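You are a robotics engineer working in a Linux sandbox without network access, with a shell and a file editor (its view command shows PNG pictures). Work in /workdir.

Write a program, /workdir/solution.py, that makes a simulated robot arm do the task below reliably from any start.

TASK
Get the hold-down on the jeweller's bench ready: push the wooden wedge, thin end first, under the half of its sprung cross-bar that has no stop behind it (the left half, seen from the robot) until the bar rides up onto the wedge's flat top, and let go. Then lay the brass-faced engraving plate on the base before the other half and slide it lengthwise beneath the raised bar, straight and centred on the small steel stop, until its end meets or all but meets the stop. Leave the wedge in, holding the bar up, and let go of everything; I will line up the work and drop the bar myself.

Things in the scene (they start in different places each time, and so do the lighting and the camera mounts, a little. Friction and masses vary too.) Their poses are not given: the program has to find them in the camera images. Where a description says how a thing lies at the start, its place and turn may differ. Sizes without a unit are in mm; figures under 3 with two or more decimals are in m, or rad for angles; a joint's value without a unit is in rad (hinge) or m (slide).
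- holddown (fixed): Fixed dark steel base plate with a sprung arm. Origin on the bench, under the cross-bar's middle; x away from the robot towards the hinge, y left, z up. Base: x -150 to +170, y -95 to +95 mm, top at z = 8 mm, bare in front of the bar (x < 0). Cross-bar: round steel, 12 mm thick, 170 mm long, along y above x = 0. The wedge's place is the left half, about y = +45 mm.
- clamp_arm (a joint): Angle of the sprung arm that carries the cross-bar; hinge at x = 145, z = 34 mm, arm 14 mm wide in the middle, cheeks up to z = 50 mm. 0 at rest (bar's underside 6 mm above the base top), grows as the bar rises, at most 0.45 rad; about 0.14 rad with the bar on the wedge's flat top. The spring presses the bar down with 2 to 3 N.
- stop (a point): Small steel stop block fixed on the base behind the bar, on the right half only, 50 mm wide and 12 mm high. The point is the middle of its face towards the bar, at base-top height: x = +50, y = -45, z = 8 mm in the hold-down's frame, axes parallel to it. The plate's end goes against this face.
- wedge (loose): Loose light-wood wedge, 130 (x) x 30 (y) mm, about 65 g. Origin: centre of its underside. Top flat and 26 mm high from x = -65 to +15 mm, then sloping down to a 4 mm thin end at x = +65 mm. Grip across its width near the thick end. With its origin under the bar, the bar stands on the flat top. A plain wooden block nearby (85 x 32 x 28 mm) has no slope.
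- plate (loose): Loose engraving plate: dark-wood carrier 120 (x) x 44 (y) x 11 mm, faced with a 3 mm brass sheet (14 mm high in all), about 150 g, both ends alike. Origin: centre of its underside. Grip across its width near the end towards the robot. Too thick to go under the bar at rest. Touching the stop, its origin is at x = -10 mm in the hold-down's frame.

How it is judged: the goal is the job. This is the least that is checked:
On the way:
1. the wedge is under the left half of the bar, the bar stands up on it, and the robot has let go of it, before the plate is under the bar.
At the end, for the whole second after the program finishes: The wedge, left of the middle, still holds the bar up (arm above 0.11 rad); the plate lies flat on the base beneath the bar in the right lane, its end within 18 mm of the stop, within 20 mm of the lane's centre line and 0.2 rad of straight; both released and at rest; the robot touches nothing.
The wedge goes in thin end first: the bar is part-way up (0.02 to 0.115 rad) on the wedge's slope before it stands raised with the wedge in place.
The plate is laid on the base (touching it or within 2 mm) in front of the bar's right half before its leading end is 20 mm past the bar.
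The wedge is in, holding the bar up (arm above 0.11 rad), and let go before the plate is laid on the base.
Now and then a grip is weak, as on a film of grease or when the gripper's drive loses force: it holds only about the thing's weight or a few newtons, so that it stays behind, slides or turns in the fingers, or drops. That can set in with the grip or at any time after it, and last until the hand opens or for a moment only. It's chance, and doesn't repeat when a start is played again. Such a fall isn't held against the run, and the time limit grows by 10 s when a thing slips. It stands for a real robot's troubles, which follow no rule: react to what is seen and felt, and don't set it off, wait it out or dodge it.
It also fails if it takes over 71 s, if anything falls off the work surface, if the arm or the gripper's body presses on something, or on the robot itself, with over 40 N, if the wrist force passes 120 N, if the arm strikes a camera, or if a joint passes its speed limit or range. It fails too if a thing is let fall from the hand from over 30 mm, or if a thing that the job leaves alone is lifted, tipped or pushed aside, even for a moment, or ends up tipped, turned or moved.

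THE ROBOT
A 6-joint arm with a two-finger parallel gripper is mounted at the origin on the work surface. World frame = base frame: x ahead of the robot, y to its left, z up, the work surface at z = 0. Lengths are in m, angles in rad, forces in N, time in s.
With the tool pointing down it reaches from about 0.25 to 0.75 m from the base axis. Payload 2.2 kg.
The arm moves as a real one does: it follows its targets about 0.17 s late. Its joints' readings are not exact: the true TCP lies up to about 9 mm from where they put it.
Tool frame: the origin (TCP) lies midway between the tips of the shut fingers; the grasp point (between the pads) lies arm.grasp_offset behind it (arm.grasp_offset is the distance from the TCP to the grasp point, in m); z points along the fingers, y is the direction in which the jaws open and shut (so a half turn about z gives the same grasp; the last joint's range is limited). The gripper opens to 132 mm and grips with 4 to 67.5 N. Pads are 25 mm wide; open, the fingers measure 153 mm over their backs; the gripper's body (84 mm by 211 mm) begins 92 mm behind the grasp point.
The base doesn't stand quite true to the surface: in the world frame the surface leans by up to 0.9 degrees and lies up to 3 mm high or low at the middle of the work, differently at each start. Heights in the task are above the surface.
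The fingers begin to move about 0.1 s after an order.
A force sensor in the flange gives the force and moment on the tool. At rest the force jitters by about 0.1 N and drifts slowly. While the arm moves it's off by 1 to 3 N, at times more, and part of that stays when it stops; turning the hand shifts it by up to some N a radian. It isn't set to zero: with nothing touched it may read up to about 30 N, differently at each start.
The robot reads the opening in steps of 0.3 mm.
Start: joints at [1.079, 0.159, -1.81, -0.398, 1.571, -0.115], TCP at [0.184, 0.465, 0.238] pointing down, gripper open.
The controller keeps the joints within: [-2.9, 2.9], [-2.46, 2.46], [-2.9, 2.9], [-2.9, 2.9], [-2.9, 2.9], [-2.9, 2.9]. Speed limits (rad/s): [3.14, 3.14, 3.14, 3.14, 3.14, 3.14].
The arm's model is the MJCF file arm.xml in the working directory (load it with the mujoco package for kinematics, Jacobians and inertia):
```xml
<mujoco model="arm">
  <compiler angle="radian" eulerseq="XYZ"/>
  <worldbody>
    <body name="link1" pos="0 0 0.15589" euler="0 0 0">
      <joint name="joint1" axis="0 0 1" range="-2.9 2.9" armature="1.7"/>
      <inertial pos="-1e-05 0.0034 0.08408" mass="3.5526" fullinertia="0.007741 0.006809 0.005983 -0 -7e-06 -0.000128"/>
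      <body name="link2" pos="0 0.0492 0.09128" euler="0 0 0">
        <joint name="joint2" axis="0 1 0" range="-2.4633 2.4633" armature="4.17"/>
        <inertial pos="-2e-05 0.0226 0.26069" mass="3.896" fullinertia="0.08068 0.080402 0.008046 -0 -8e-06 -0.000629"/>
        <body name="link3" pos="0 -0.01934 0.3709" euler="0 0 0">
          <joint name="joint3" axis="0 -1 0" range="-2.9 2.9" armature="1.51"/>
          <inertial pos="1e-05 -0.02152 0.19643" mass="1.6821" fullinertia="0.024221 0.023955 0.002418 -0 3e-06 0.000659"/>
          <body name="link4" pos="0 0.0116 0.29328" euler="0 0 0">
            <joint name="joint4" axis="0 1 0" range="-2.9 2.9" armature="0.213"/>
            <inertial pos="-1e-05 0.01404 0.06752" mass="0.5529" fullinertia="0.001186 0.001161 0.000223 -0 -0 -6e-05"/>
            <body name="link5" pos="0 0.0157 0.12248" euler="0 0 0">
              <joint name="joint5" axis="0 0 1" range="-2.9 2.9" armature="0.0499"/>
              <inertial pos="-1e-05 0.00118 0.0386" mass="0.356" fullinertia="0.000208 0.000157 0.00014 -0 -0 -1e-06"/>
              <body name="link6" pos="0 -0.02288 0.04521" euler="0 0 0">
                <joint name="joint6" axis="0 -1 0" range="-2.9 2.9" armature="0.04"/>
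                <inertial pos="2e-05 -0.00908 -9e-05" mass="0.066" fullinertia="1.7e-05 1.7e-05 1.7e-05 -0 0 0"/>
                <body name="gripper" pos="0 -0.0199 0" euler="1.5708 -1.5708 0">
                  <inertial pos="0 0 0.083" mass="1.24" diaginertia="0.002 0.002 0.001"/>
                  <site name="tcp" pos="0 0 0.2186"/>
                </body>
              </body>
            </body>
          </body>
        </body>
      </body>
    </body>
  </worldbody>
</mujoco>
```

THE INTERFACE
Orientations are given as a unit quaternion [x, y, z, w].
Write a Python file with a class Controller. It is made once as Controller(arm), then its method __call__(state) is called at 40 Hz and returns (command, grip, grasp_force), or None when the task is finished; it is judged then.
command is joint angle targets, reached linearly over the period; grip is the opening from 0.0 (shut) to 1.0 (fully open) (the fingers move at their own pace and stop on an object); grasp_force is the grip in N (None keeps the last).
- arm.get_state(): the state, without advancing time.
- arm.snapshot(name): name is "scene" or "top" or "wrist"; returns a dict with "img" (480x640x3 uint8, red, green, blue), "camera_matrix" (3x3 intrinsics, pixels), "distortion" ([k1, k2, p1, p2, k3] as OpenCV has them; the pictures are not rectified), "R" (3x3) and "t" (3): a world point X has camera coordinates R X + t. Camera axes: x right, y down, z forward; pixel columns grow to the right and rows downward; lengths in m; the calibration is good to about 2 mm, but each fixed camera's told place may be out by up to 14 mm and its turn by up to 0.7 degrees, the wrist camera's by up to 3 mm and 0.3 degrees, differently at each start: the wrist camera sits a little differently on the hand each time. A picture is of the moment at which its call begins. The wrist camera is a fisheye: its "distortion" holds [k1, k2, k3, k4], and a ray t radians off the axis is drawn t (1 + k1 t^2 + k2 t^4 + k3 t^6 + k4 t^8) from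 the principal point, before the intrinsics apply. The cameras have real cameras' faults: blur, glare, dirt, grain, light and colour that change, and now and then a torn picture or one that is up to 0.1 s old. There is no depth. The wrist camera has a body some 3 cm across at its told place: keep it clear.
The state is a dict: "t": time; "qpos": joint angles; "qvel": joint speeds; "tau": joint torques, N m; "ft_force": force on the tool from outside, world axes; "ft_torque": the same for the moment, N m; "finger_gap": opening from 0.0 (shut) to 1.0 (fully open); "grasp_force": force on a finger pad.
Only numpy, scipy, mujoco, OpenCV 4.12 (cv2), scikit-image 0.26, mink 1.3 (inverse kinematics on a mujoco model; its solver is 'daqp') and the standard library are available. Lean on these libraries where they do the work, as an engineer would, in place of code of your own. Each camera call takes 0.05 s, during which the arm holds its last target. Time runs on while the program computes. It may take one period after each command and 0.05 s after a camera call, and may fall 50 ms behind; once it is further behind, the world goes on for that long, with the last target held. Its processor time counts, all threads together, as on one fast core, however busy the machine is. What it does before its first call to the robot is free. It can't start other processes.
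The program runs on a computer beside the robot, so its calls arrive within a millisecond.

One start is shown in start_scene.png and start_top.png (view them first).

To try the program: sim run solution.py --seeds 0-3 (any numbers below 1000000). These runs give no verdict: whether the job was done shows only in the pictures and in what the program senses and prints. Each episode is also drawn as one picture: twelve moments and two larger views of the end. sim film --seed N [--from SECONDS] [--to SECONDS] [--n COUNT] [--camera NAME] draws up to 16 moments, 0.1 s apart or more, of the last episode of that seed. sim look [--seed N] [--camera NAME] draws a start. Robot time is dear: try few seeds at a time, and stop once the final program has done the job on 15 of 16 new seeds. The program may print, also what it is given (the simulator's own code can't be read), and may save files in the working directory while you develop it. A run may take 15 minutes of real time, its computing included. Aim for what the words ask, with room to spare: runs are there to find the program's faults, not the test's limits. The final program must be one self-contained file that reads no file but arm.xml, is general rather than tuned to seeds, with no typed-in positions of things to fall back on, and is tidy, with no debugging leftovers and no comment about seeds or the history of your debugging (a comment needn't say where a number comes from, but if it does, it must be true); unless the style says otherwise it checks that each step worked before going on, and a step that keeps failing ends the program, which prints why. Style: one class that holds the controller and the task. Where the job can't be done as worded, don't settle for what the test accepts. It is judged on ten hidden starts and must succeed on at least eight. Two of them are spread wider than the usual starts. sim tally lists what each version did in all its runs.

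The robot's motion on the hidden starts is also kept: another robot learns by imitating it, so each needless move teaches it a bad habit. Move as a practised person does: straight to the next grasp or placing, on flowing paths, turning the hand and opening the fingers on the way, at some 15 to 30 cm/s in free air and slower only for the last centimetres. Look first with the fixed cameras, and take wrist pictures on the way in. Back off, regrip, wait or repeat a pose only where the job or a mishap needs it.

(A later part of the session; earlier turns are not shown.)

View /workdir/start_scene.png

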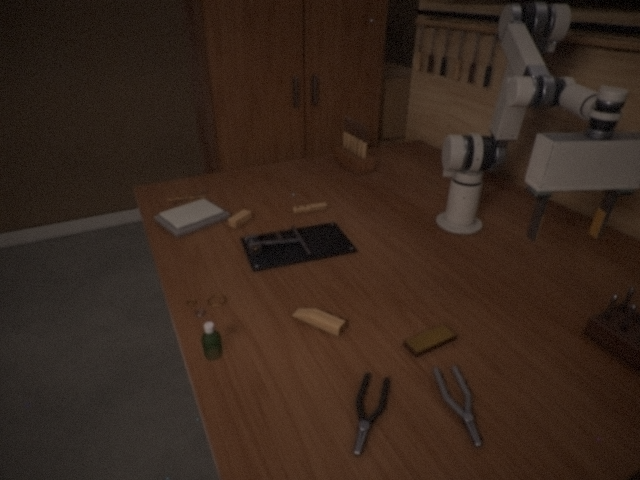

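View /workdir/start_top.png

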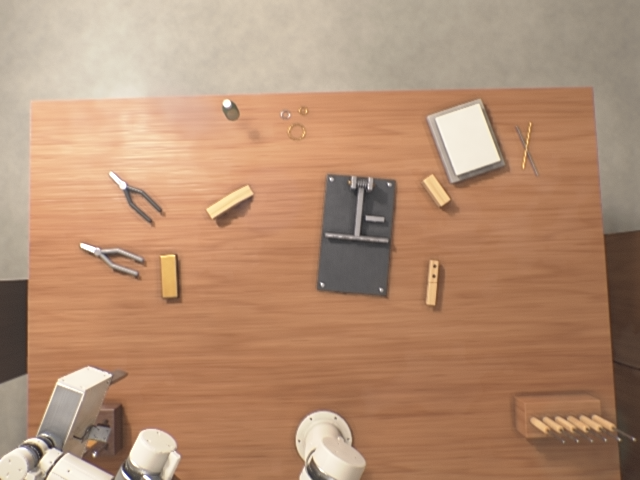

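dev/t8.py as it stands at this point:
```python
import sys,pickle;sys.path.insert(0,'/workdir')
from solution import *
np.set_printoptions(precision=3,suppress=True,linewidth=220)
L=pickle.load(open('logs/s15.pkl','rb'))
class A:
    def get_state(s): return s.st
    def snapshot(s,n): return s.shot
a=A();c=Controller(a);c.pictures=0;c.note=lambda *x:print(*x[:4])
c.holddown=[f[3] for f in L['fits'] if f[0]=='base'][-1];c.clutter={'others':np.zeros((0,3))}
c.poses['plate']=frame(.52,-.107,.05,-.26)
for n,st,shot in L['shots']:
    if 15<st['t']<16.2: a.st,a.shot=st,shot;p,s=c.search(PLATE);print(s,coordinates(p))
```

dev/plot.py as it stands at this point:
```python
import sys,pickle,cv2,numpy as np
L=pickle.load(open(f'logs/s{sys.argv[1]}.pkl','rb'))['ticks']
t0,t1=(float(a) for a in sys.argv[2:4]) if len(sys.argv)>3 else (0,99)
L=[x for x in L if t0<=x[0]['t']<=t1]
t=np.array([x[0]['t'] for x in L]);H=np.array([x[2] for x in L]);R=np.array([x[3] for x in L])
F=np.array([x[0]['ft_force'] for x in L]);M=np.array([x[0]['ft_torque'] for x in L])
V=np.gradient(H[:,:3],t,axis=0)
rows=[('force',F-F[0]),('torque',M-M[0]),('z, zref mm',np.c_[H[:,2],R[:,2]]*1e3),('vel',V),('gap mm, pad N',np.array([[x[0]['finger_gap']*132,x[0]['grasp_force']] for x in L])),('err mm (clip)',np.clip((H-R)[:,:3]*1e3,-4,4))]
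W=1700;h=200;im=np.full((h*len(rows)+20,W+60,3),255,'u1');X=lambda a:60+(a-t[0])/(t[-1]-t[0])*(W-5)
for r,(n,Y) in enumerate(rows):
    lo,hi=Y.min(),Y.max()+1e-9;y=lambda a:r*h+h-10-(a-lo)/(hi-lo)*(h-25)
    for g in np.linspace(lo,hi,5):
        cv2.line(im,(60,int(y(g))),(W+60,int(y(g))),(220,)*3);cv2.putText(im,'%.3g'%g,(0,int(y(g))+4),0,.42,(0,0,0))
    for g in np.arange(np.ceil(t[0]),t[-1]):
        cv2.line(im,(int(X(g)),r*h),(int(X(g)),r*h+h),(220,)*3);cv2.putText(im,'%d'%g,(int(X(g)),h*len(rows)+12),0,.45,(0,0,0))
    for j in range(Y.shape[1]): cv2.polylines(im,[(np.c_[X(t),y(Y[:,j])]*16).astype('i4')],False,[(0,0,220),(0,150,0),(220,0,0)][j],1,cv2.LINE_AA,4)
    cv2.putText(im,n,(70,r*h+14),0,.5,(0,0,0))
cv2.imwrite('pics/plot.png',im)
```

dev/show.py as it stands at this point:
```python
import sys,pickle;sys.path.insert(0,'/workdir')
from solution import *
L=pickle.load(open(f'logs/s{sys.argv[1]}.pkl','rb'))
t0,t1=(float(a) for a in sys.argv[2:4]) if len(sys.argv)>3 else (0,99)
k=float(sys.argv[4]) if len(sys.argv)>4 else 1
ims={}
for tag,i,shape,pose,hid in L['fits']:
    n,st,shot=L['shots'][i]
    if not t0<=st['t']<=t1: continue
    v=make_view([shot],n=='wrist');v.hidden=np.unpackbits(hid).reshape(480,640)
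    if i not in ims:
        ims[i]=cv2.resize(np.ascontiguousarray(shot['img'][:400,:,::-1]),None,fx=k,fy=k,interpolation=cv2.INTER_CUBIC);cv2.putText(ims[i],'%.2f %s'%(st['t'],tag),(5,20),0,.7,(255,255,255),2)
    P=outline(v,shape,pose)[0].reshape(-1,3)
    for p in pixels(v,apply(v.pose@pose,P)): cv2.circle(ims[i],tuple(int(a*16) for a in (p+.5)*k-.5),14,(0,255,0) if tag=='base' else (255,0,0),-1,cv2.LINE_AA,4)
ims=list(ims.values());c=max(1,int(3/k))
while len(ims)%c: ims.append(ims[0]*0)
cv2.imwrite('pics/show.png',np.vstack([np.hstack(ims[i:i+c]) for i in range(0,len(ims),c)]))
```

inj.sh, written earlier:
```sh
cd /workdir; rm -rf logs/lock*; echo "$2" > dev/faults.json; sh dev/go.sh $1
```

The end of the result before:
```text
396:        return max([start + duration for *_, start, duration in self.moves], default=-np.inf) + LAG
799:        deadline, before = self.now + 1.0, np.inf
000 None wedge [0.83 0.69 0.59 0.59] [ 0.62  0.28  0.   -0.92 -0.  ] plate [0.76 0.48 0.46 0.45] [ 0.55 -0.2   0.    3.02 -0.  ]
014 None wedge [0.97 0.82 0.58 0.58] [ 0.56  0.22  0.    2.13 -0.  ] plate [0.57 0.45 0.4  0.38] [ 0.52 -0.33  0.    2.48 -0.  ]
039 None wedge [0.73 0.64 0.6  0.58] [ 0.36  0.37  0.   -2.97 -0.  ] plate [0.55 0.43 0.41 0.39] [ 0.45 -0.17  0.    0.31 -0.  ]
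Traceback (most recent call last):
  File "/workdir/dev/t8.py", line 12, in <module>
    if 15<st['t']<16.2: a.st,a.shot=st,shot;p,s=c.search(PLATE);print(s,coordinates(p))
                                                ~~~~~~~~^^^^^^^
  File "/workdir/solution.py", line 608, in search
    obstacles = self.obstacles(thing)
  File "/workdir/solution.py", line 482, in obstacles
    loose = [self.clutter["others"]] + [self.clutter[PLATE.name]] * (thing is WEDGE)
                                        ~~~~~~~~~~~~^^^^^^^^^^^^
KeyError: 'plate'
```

```bash
cd /workdir; sed -i "s/c.clutter={/c.clutter={'plate':0,/" dev/t8.py; python dev/t8.py; wc -l solution.py; grep -c "def " solution.py; grep "def " solution.py | sort | uniq -d
sh dev/inj.sh 14,15,17,20,21,22 '[["plate","carry",1.1,"drop"],["plate","carry",0.3,"drop"],["plate","carry",1.1,"drop"],["wedge","carry",1.3,"drop"],["plate","carry",0.1,"weak"],["plate","carry",1.3,"drop"]]'
```

```text
search 0.29217717 False [ 0.498 -0.103  0.004 -0.157 -0.   ]
search 1.0356362 True [ 0.523 -0.156  0.004 -0.308 -0.   ]
search 0.6724227 True [ 0.507 -0.154 -0.007 -0.307 -0.   ]
search 0.7205612 False [ 0.582 -0.178 -0.007 -0.312 -0.   ]
search 0.33188224 False [ 0.596  0.045  0.004 -1.636 -0.   ]
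1.0356362 [ 0.523 -0.156  0.004 -0.308 -0.   ]
search 0.31565508 False [ 0.499 -0.102  0.01  -0.177 -0.   ]
search 1.0646453 True [ 0.523 -0.157  0.003 -0.308 -0.   ]
search 0.7113698 True [ 0.51  -0.156 -0.01  -0.306 -0.   ]
search 0.77741355 True [ 0.546 -0.166 -0.008 -0.305 -0.   ]
search 0.3746989 False [ 0.617  0.04   0.009 -1.868 -0.   ]
1.0646453 [ 0.523 -0.157  0.003 -0.308 -0.   ]
972 solution.py
80
seed 14: ran (28.53 s, 0.36 s of it while the program computed) ["{'wrist_N': 26.89, 'joint_speed': 0.43}"]
   min fixW 1.071 fixP 1.093 base 0.711 held 0.764 rival+ 0.03 gap [29.906, 43.477, 43.729, 43.477, 43.477] laid [-2.569, -2.01] nfix 12
   INJ ['plate', 'carry', 1.1, 'drop']
   9.86 done 0.996 [ 0.0031  0.0443  0.0105  0.002  -0.    ] 0.77 0.237
   INJ on 13.86
   plate, 14.0 s: the grip has gone slack
   21.66 stop [-0.0107 -0.045   0.0059  0.0008  0.0012] [-3.8911 -1.222  -0.8986]
   plate, 21.9 s: the hand bumped into something
   plate, 23.7 s: the grip has gone slack
   26.26 stop [-0.0097 -0.0475  0.008  -0.0056  0.0031] [-6.2826 -1.2865 -0.4306]
   26.58 done 1.109 [-0.0103 -0.0472  0.0096 -0.0116 -0.    ] 0.509 0.172
seed 15: ran (26.69 s, 0.47 s of it while the program computed) ["{'wrist_N': 11.35, 'joint_speed': 0.57}"]
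   min fixW 0.944 fixP 0.989 base 0.849 held 0.67 rival+ 0.01 gap [29.906, 29.906, 43.226] laid [6.48, 1.145] nfix 12
   INJ ['wedge', 'carry', 1.3, 'drop']
   INJ on 5.77
   wedge, 5.9 s: the grip has gone slack
   16.34 done 0.949 [ 0.003   0.0451  0.012  -0.0005 -0.    ] 0.742 0.198
   24.42 stop [-0.0097 -0.045   0.0076  0.      0.0022] [-4.5492  1.2266 -0.0785]
   24.74 done 1.185 [-0.0092 -0.0451  0.0075  0.     -0.    ] 0.729 0.403
seed 17: ran (25.12 s, 0.23 s of it while the program computed) ["{'wrist_N': 18.72, 'joint_speed': 0.23}"]
   min fixW 0.927 fixP 1.122 base 0.859 held 0.745 rival+ 0.06 gap [29.655, 29.655, 43.226, 43.226] laid [1.354] nfix 12
   INJ ['plate', 'carry', 1.1, 'drop']
   wedge, 6.5 s: the grip has gone slack
   10.93 done 1.004 [ 0.0024  0.0445  0.013  -0.0104 -0.    ] 0.43 0.042
   INJ on 15.07
   plate, 15.2 s: the grip has gone slack
   22.85 stop [-0.0107 -0.0451  0.0087  0.0005  0.0008] [-5.8778  0.2965 -0.1221]
   23.18 done 1.195 [-0.0098 -0.0446  0.008  -0.0064 -0.    ] 0.573 0.101
seed 20: ran (22.36 s, 0.26 s of it while the program computed) ["{'wrist_N': 19.15, 'joint_speed': 0.3}"]
   min fixW 0.937 fixP 0.996 base 0.858 held 0.863 rival+ 0.02 gap [29.655, 43.477, 43.477] laid [-0.024, 2.814] nfix 8
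   INJ ['plate', 'carry', 0.3, 'drop']
   9.36 done 1.072 [ 0.0029  0.045   0.01   -0.001  -0.    ] 0.727 0.241
   INJ on 12.96
   plate, 13.1 s: the grip has gone slack
   20.08 stop [-0.0111 -0.045   0.0102 -0.0034  0.0008] [-4.6871  0.9752 -0.7022]
   20.41 done 1.018 [-0.0094 -0.0452  0.0082  0.0077 -0.    ] 0.703 0.34
seed 21: ran (23.94 s, 0.27 s of it while the program computed) ["{'wrist_N': 13.75, 'joint_speed': 0.58}"]
   min fixW 0.891 fixP 1.071 base 0.841 held 0.661 rival+ 0.29 gap [29.655, 43.477, 43.477] laid [1.76, 4.307] nfix 8
   INJ ['plate', 'carry', 0.1, 'weak']
   9.84 done 1.023 [ 0.0029  0.0458  0.0118 -0.0043 -0.    ] 0.73 0.244
   INJ on 13.72
   plate, 14.2 s: it slipped in the fingers
   21.67 stop [-0.0113 -0.0449  0.0137 -0.0006  0.0007] [-6.1428  0.7943 -0.2501]
   21.99 done 1.192 [-0.0107 -0.0453  0.0117  0.0044 -0.    ] 0.439 0.022
seed 22: ran (22.74 s, 0.27 s of it while the program computed) ["{'wrist_N': 16.81, 'joint_speed': 0.32}"]
   min fixW 0.998 fixP 0.976 base 0.867 held 0.887 rival+ 0.01 gap [29.655, 43.477, 43.477] laid [0.663, 2.923] nfix 12
   INJ ['plate', 'carry', 1.3, 'drop']
   8.82 done 1.072 [ 0.0029  0.0448  0.0097 -0.0021 -0.    ] 0.517 0.089
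   INJ on 13.24
   plate, 13.4 s: the grip has gone slack
   20.47 stop [-0.0112 -0.045   0.0119 -0.0004  0.0011] [-4.657   0.043  -0.0241]
   20.79 done 1.127 [-0.0107 -0.0445  0.0107 -0.0021 -0.    ] 0.511 0.052
```

```bash
cd /workdir; awk '/^seed 14:/,/^seed 15:/' logs/out.txt | sed -n '/INJ on/,/23.7 s/p'|cut -c1-130; awk '/^seed 15:/,/^seed 17:/' logs/out.txt | sed -n '/INJ on/,/laid/p'|cut -c1-130; python dev/plot.py 14 18.5 24; sim film --seed 15 --from 5.7 --to 13 --n 8 --camera wrist
```

View /workdir/pics/plot.png

```text
    INJ on 13.86
    14.01 held 1.146 [-0.0001 -0.0004  0.0001  0.0052 -0.    ] 1.153 [-0.0001 -0.      0.0001 -0.     -0.0233]
    14.01 base 0.711 [ 0.558  -0.1188  0.0014  0.1622 -0.    ]
    plate, 14.0 s: the grip has gone slack
    15.08 search 1.128 True [ 0.4751 -0.1931  0.0135  0.1538 -0.    ]
    15.08 search 1.128 True [ 0.4751 -0.1931  0.0132  0.154  -0.    ]
    15.08 search 0.623 True [ 0.5054 -0.1884  0.0156  0.1542 -0.    ]
    15.08 search 0.573 True [ 0.459  -0.1957  0.0132  0.1566 -0.    ]
    15.08 search 0.424 False [ 0.5681 -0.0291  0.0144  1.5508 -0.    ]
    15.83 fix plate 1.136 [ 0.4754 -0.1932  0.0131  0.1517 -0.    ]
    16.08 fix plate 1.145 [ 0.4751 -0.1932  0.0134  0.1532 -0.    ]
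    16.33 fix plate 1.152 [ 0.4752 -0.1933  0.014   0.1549 -0.    ]
    16.81 fix plate 1.161 [ 0.4748 -0.1933  0.0137  0.1549 -0.    ]
    17.48 closed 43.729 34.964 [ 0.0357  0.001  -0.0034  0.001   0.0019]
    17.48 carry [-0.0042  0.0033] 0.046 0.48
    18.06 held 1.138 [ 0.0005 -0.0009  0.0044  0.0202 -0.    ] 1.138 [-0.0001  0.     -0.0002 -0.     -0.0017]
    18.33 held 1.164 [-0.0001  0.0008  0.0043 -0.0098  0.    ] 1.164 [ 0.      0.      0.0001 -0.     -0.0045]
    18.33 base 0.887 [ 0.5587 -0.1217  0.0036  0.1463 -0.    ]
    18.61 held 1.172 [-0.     -0.0001  0.0042  0.0024 -0.    ] 1.173 [ 0.0001 -0.      0.0001  0.      0.0023]
    18.61 base 0.867 [ 0.5583 -0.1219  0.0033  0.1426 -0.    ]
    18.88 held 1.158 [ 0.     -0.0003  0.0042  0.0038  0.    ] 1.159 [ 0.     -0.      0.      0.     -0.0035]
    18.88 base 0.89 [ 0.558  -0.1219  0.0028  0.1401 -0.    ]
    19.96 laid -2.01
    20.68 held 1.031 [-0.0008  0.0001  0.0026 -0.0031 -0.    ] 1.063 [-0.0017  0.     -0.0029 -0.     -0.0492]
    21.23 held 1.091 [ 0.0008 -0.0008  0.0042  0.0079  0.    ] 1.093 [-0.0001 -0.     -0.0001 -0.     -0.0036]
    21.23 base 0.848 [ 0.5582 -0.1217  0.0048  0.1426 -0.    ]
    21.66 stop [-0.0107 -0.045   0.0059  0.0008  0.0012] [-3.8911 -1.222  -0.8986]
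    plate, 21.9 s: the hand bumped into something
    22.63 search 1.109 True [ 0.554  -0.1671  0.0142  0.1334 -0.    ]
    22.63 search 1.109 True [ 0.554  -0.1672  0.0143  0.1322 -0.    ]
    22.63 search 0.387 False [ 0.5978 -0.1613  0.0151  0.1394 -0.    ]
    22.63 search 1.036 False [ 0.5174 -0.1721  0.0137  0.1281 -0.    ]
    22.63 search 0.576 True [ 0.5949 -0.1968  0.0039 -1.4475 -0.    ]
    23.43 closed 43.477 34.985 [ 0.0362 -0.0009 -0.0026 -0.001  -0.001 ]
    plate, 23.7 s: the grip has gone slack
    INJ on 5.77
    wedge, 5.9 s: the grip has gone slack
    6.97 search 0.642 False [ 0.4549  0.0854  0.0076 -1.1115 -0.1143]
    6.97 search 0.679 False [ 0.4504  0.0955  0.0121 -1.1192 -0.0941]
    6.97 search 0.421 True [ 0.6017  0.1741  0.0041 -1.5734 -0.    ]
    6.97 search 1.08 False [ 0.4481  0.1007  0.0137 -1.125  -0.08  ]
    7.02 search 0.376 False [ 0.6032  0.1964  0.001  -1.5809 -0.    ]
    7.84 search 0.635 False [ 0.455   0.0857  0.0081 -1.1089 -0.1143]
    7.84 search 0.923 False [ 0.4474  0.1007 -0.0006 -1.1209 -0.0941]
    7.84 search 1.015 False [ 0.4482  0.1009  0.0143 -1.1257 -0.08  ]
    7.89 search 0.359 True [ 0.6032  0.1982  0.0098 -1.5412 -0.    ]
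    7.89 search 0.257 True [ 0.6481  0.1635  0.0162  0.0307 -0.    ]
    8.72 search 0.7 False [ 0.4574  0.0817  0.0077 -1.1187 -0.    ]
    8.72 search 1.024 False [ 0.4484  0.101   0.0155 -1.1231 -0.08  ]
    8.72 search 0.698 False [ 0.4606  0.0754  0.0093 -1.1143 -0.    ]
    8.72 search 0.677 False [ 0.4433  0.1132  0.0213 -1.1403 -0.0667]
    8.72 search 0.223 True [ 0.6485  0.1662  0.0165 -0.0075 -0.    ]
    9.54 search 0.803 False [ 0.4533  0.0907  0.0108 -1.1167 -0.1067]
    9.54 search 1.055 False [ 0.4484  0.1012  0.0158 -1.1221 -0.08  ]
    9.54 search 0.718 False [ 0.4261  0.1486  0.0176 -1.1393 -0.    ]
    9.59 search 0.666 True [ 0.4657  0.0655  0.0102 -1.1159 -0.    ]
    9.59 search 0.407 True [ 0.6027  0.2159  0.0168 -1.5716 -0.    ]
    10.24 fix wedge 1.069 [ 0.4492  0.0998  0.0117 -1.1196 -0.    ]
    10.49 fix wedge 1.063 [ 0.449   0.1003  0.0092 -1.1196 -0.    ]
    10.74 fix wedge 1.044 [ 0.4492  0.0999  0.0108 -1.1232 -0.    ]
    11.19 fix wedge 0.944 [ 0.4487  0.0995  0.0104 -1.1204 -0.    ]
    11.87 closed 29.906 34.55 [ 0.042  -0.0001 -0.0101  0.0007  0.0001]
    11.87 carry [-0.0181 -0.0034] 0.026 0.08
    12.42 held 0.97 [ 0.0007  0.0026  0.0005 -0.0222  0.    ] 0.97 [-0.0001 -0.      0.0001 -0.     -0.0028]
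    12.92 held 0.803 [ 0.      0.0002  0.0032 -0.0038 -0.    ] 0.801 [ 0.      0.      0.0002 -0.      0.0031]
    13.19 held 0.739 [-0.0051  0.0046 -0.0008 -0.0561 -0.    ] 0.741 [-0.0001  0.     -0.0003  0.     -0.0075]
    13.19 base 1.149 [ 0.5626 -0.0402  0.0017 -0.1859 -0.    ]
    13.44 held 0.848 [ 0.0074 -0.0026  0.0021  0.0359  0.    ] 0.849 [-0.0002  0.     -0.0004  0.     -0.0091]
    13.44 base 1.13 [ 0.5614 -0.0405  0.0011 -0.1886 -0.    ]
    13.69 held 0.814 [-0.0007 -0.0003  0.0005  0.0045  0.    ] 0.826 [-0.0011 -0.      0.0018  0.     -0.0264]
    13.69 base 1.133 [ 0.5609 -0.0407  0.0011 -0.188  -0.    ]
    14.17 laid 6.48
picture: /workdir/pics/part_2_15.png
```

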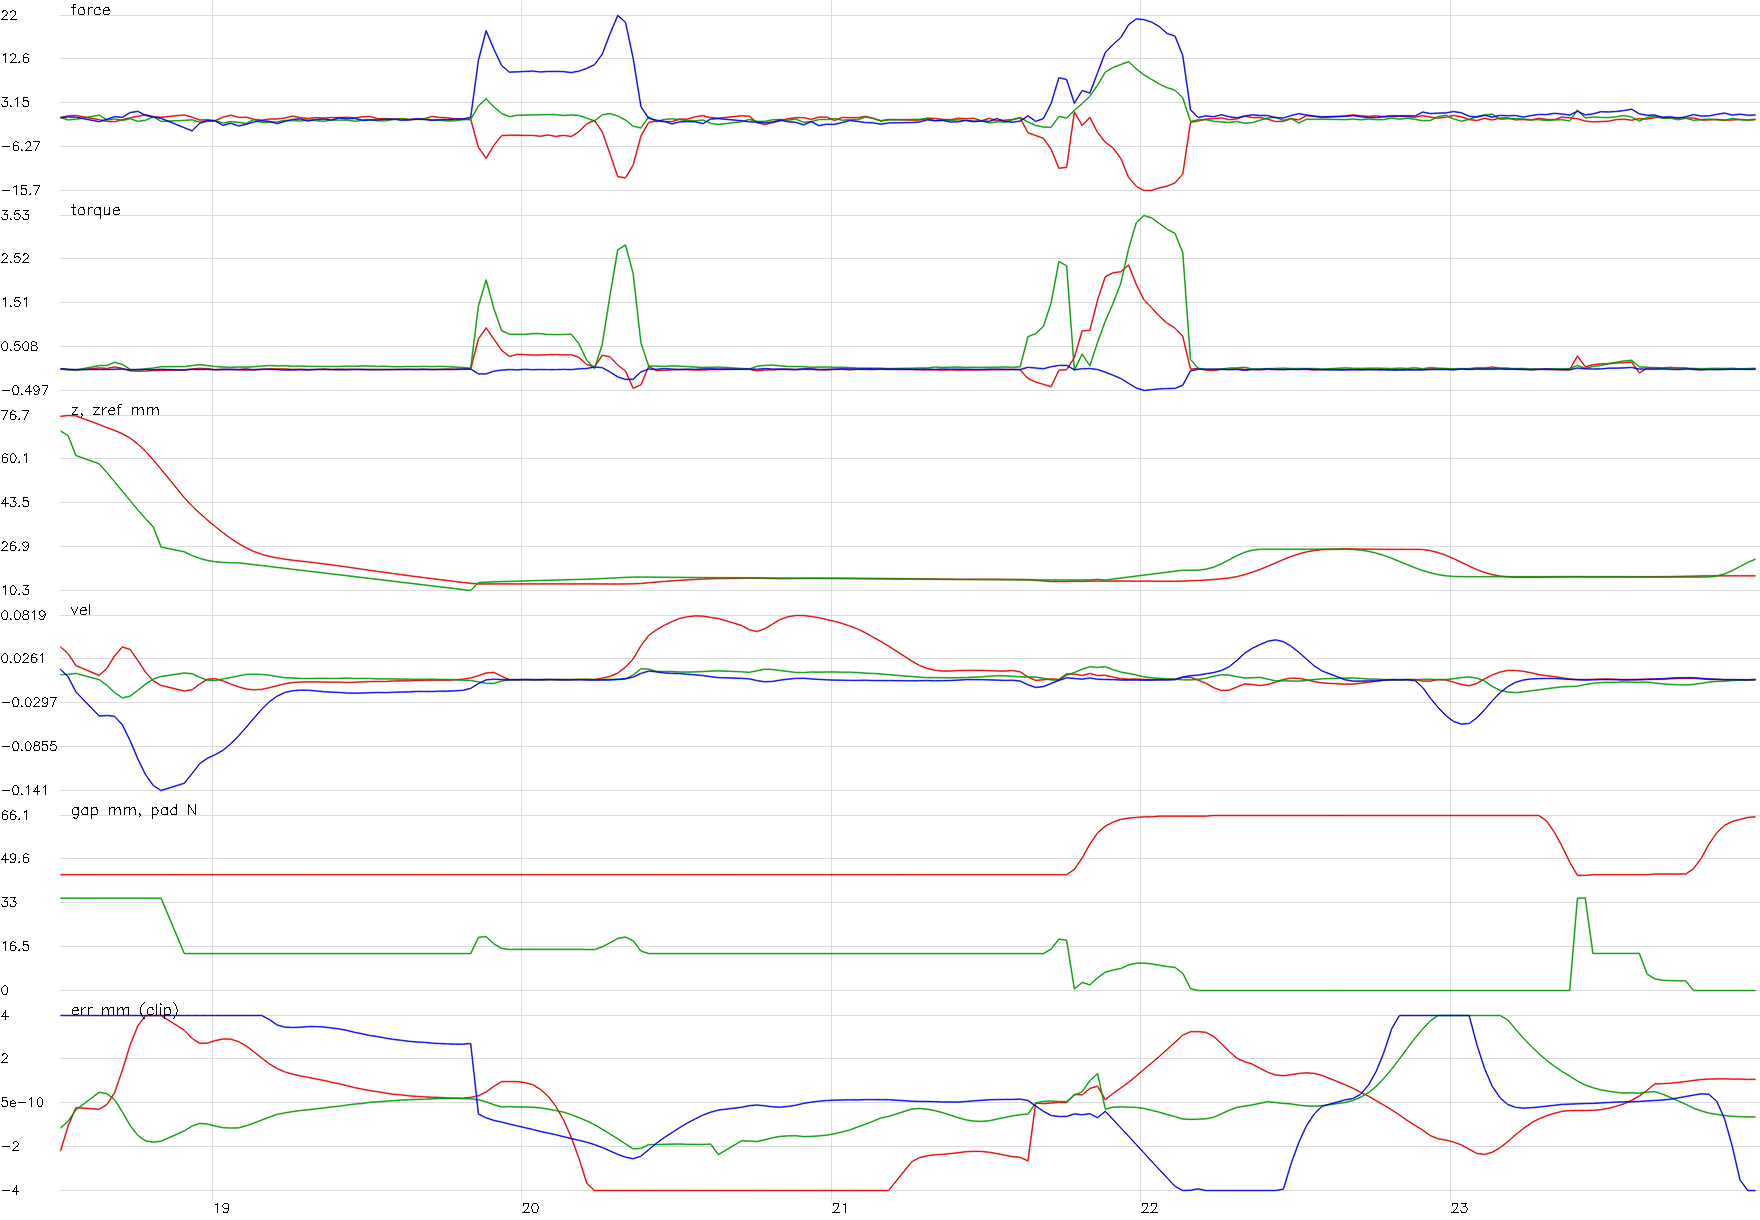

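```bash
cd /workdir; python dev/show.py 15 6.8 10.3
```

View /workdir/pics/show.png

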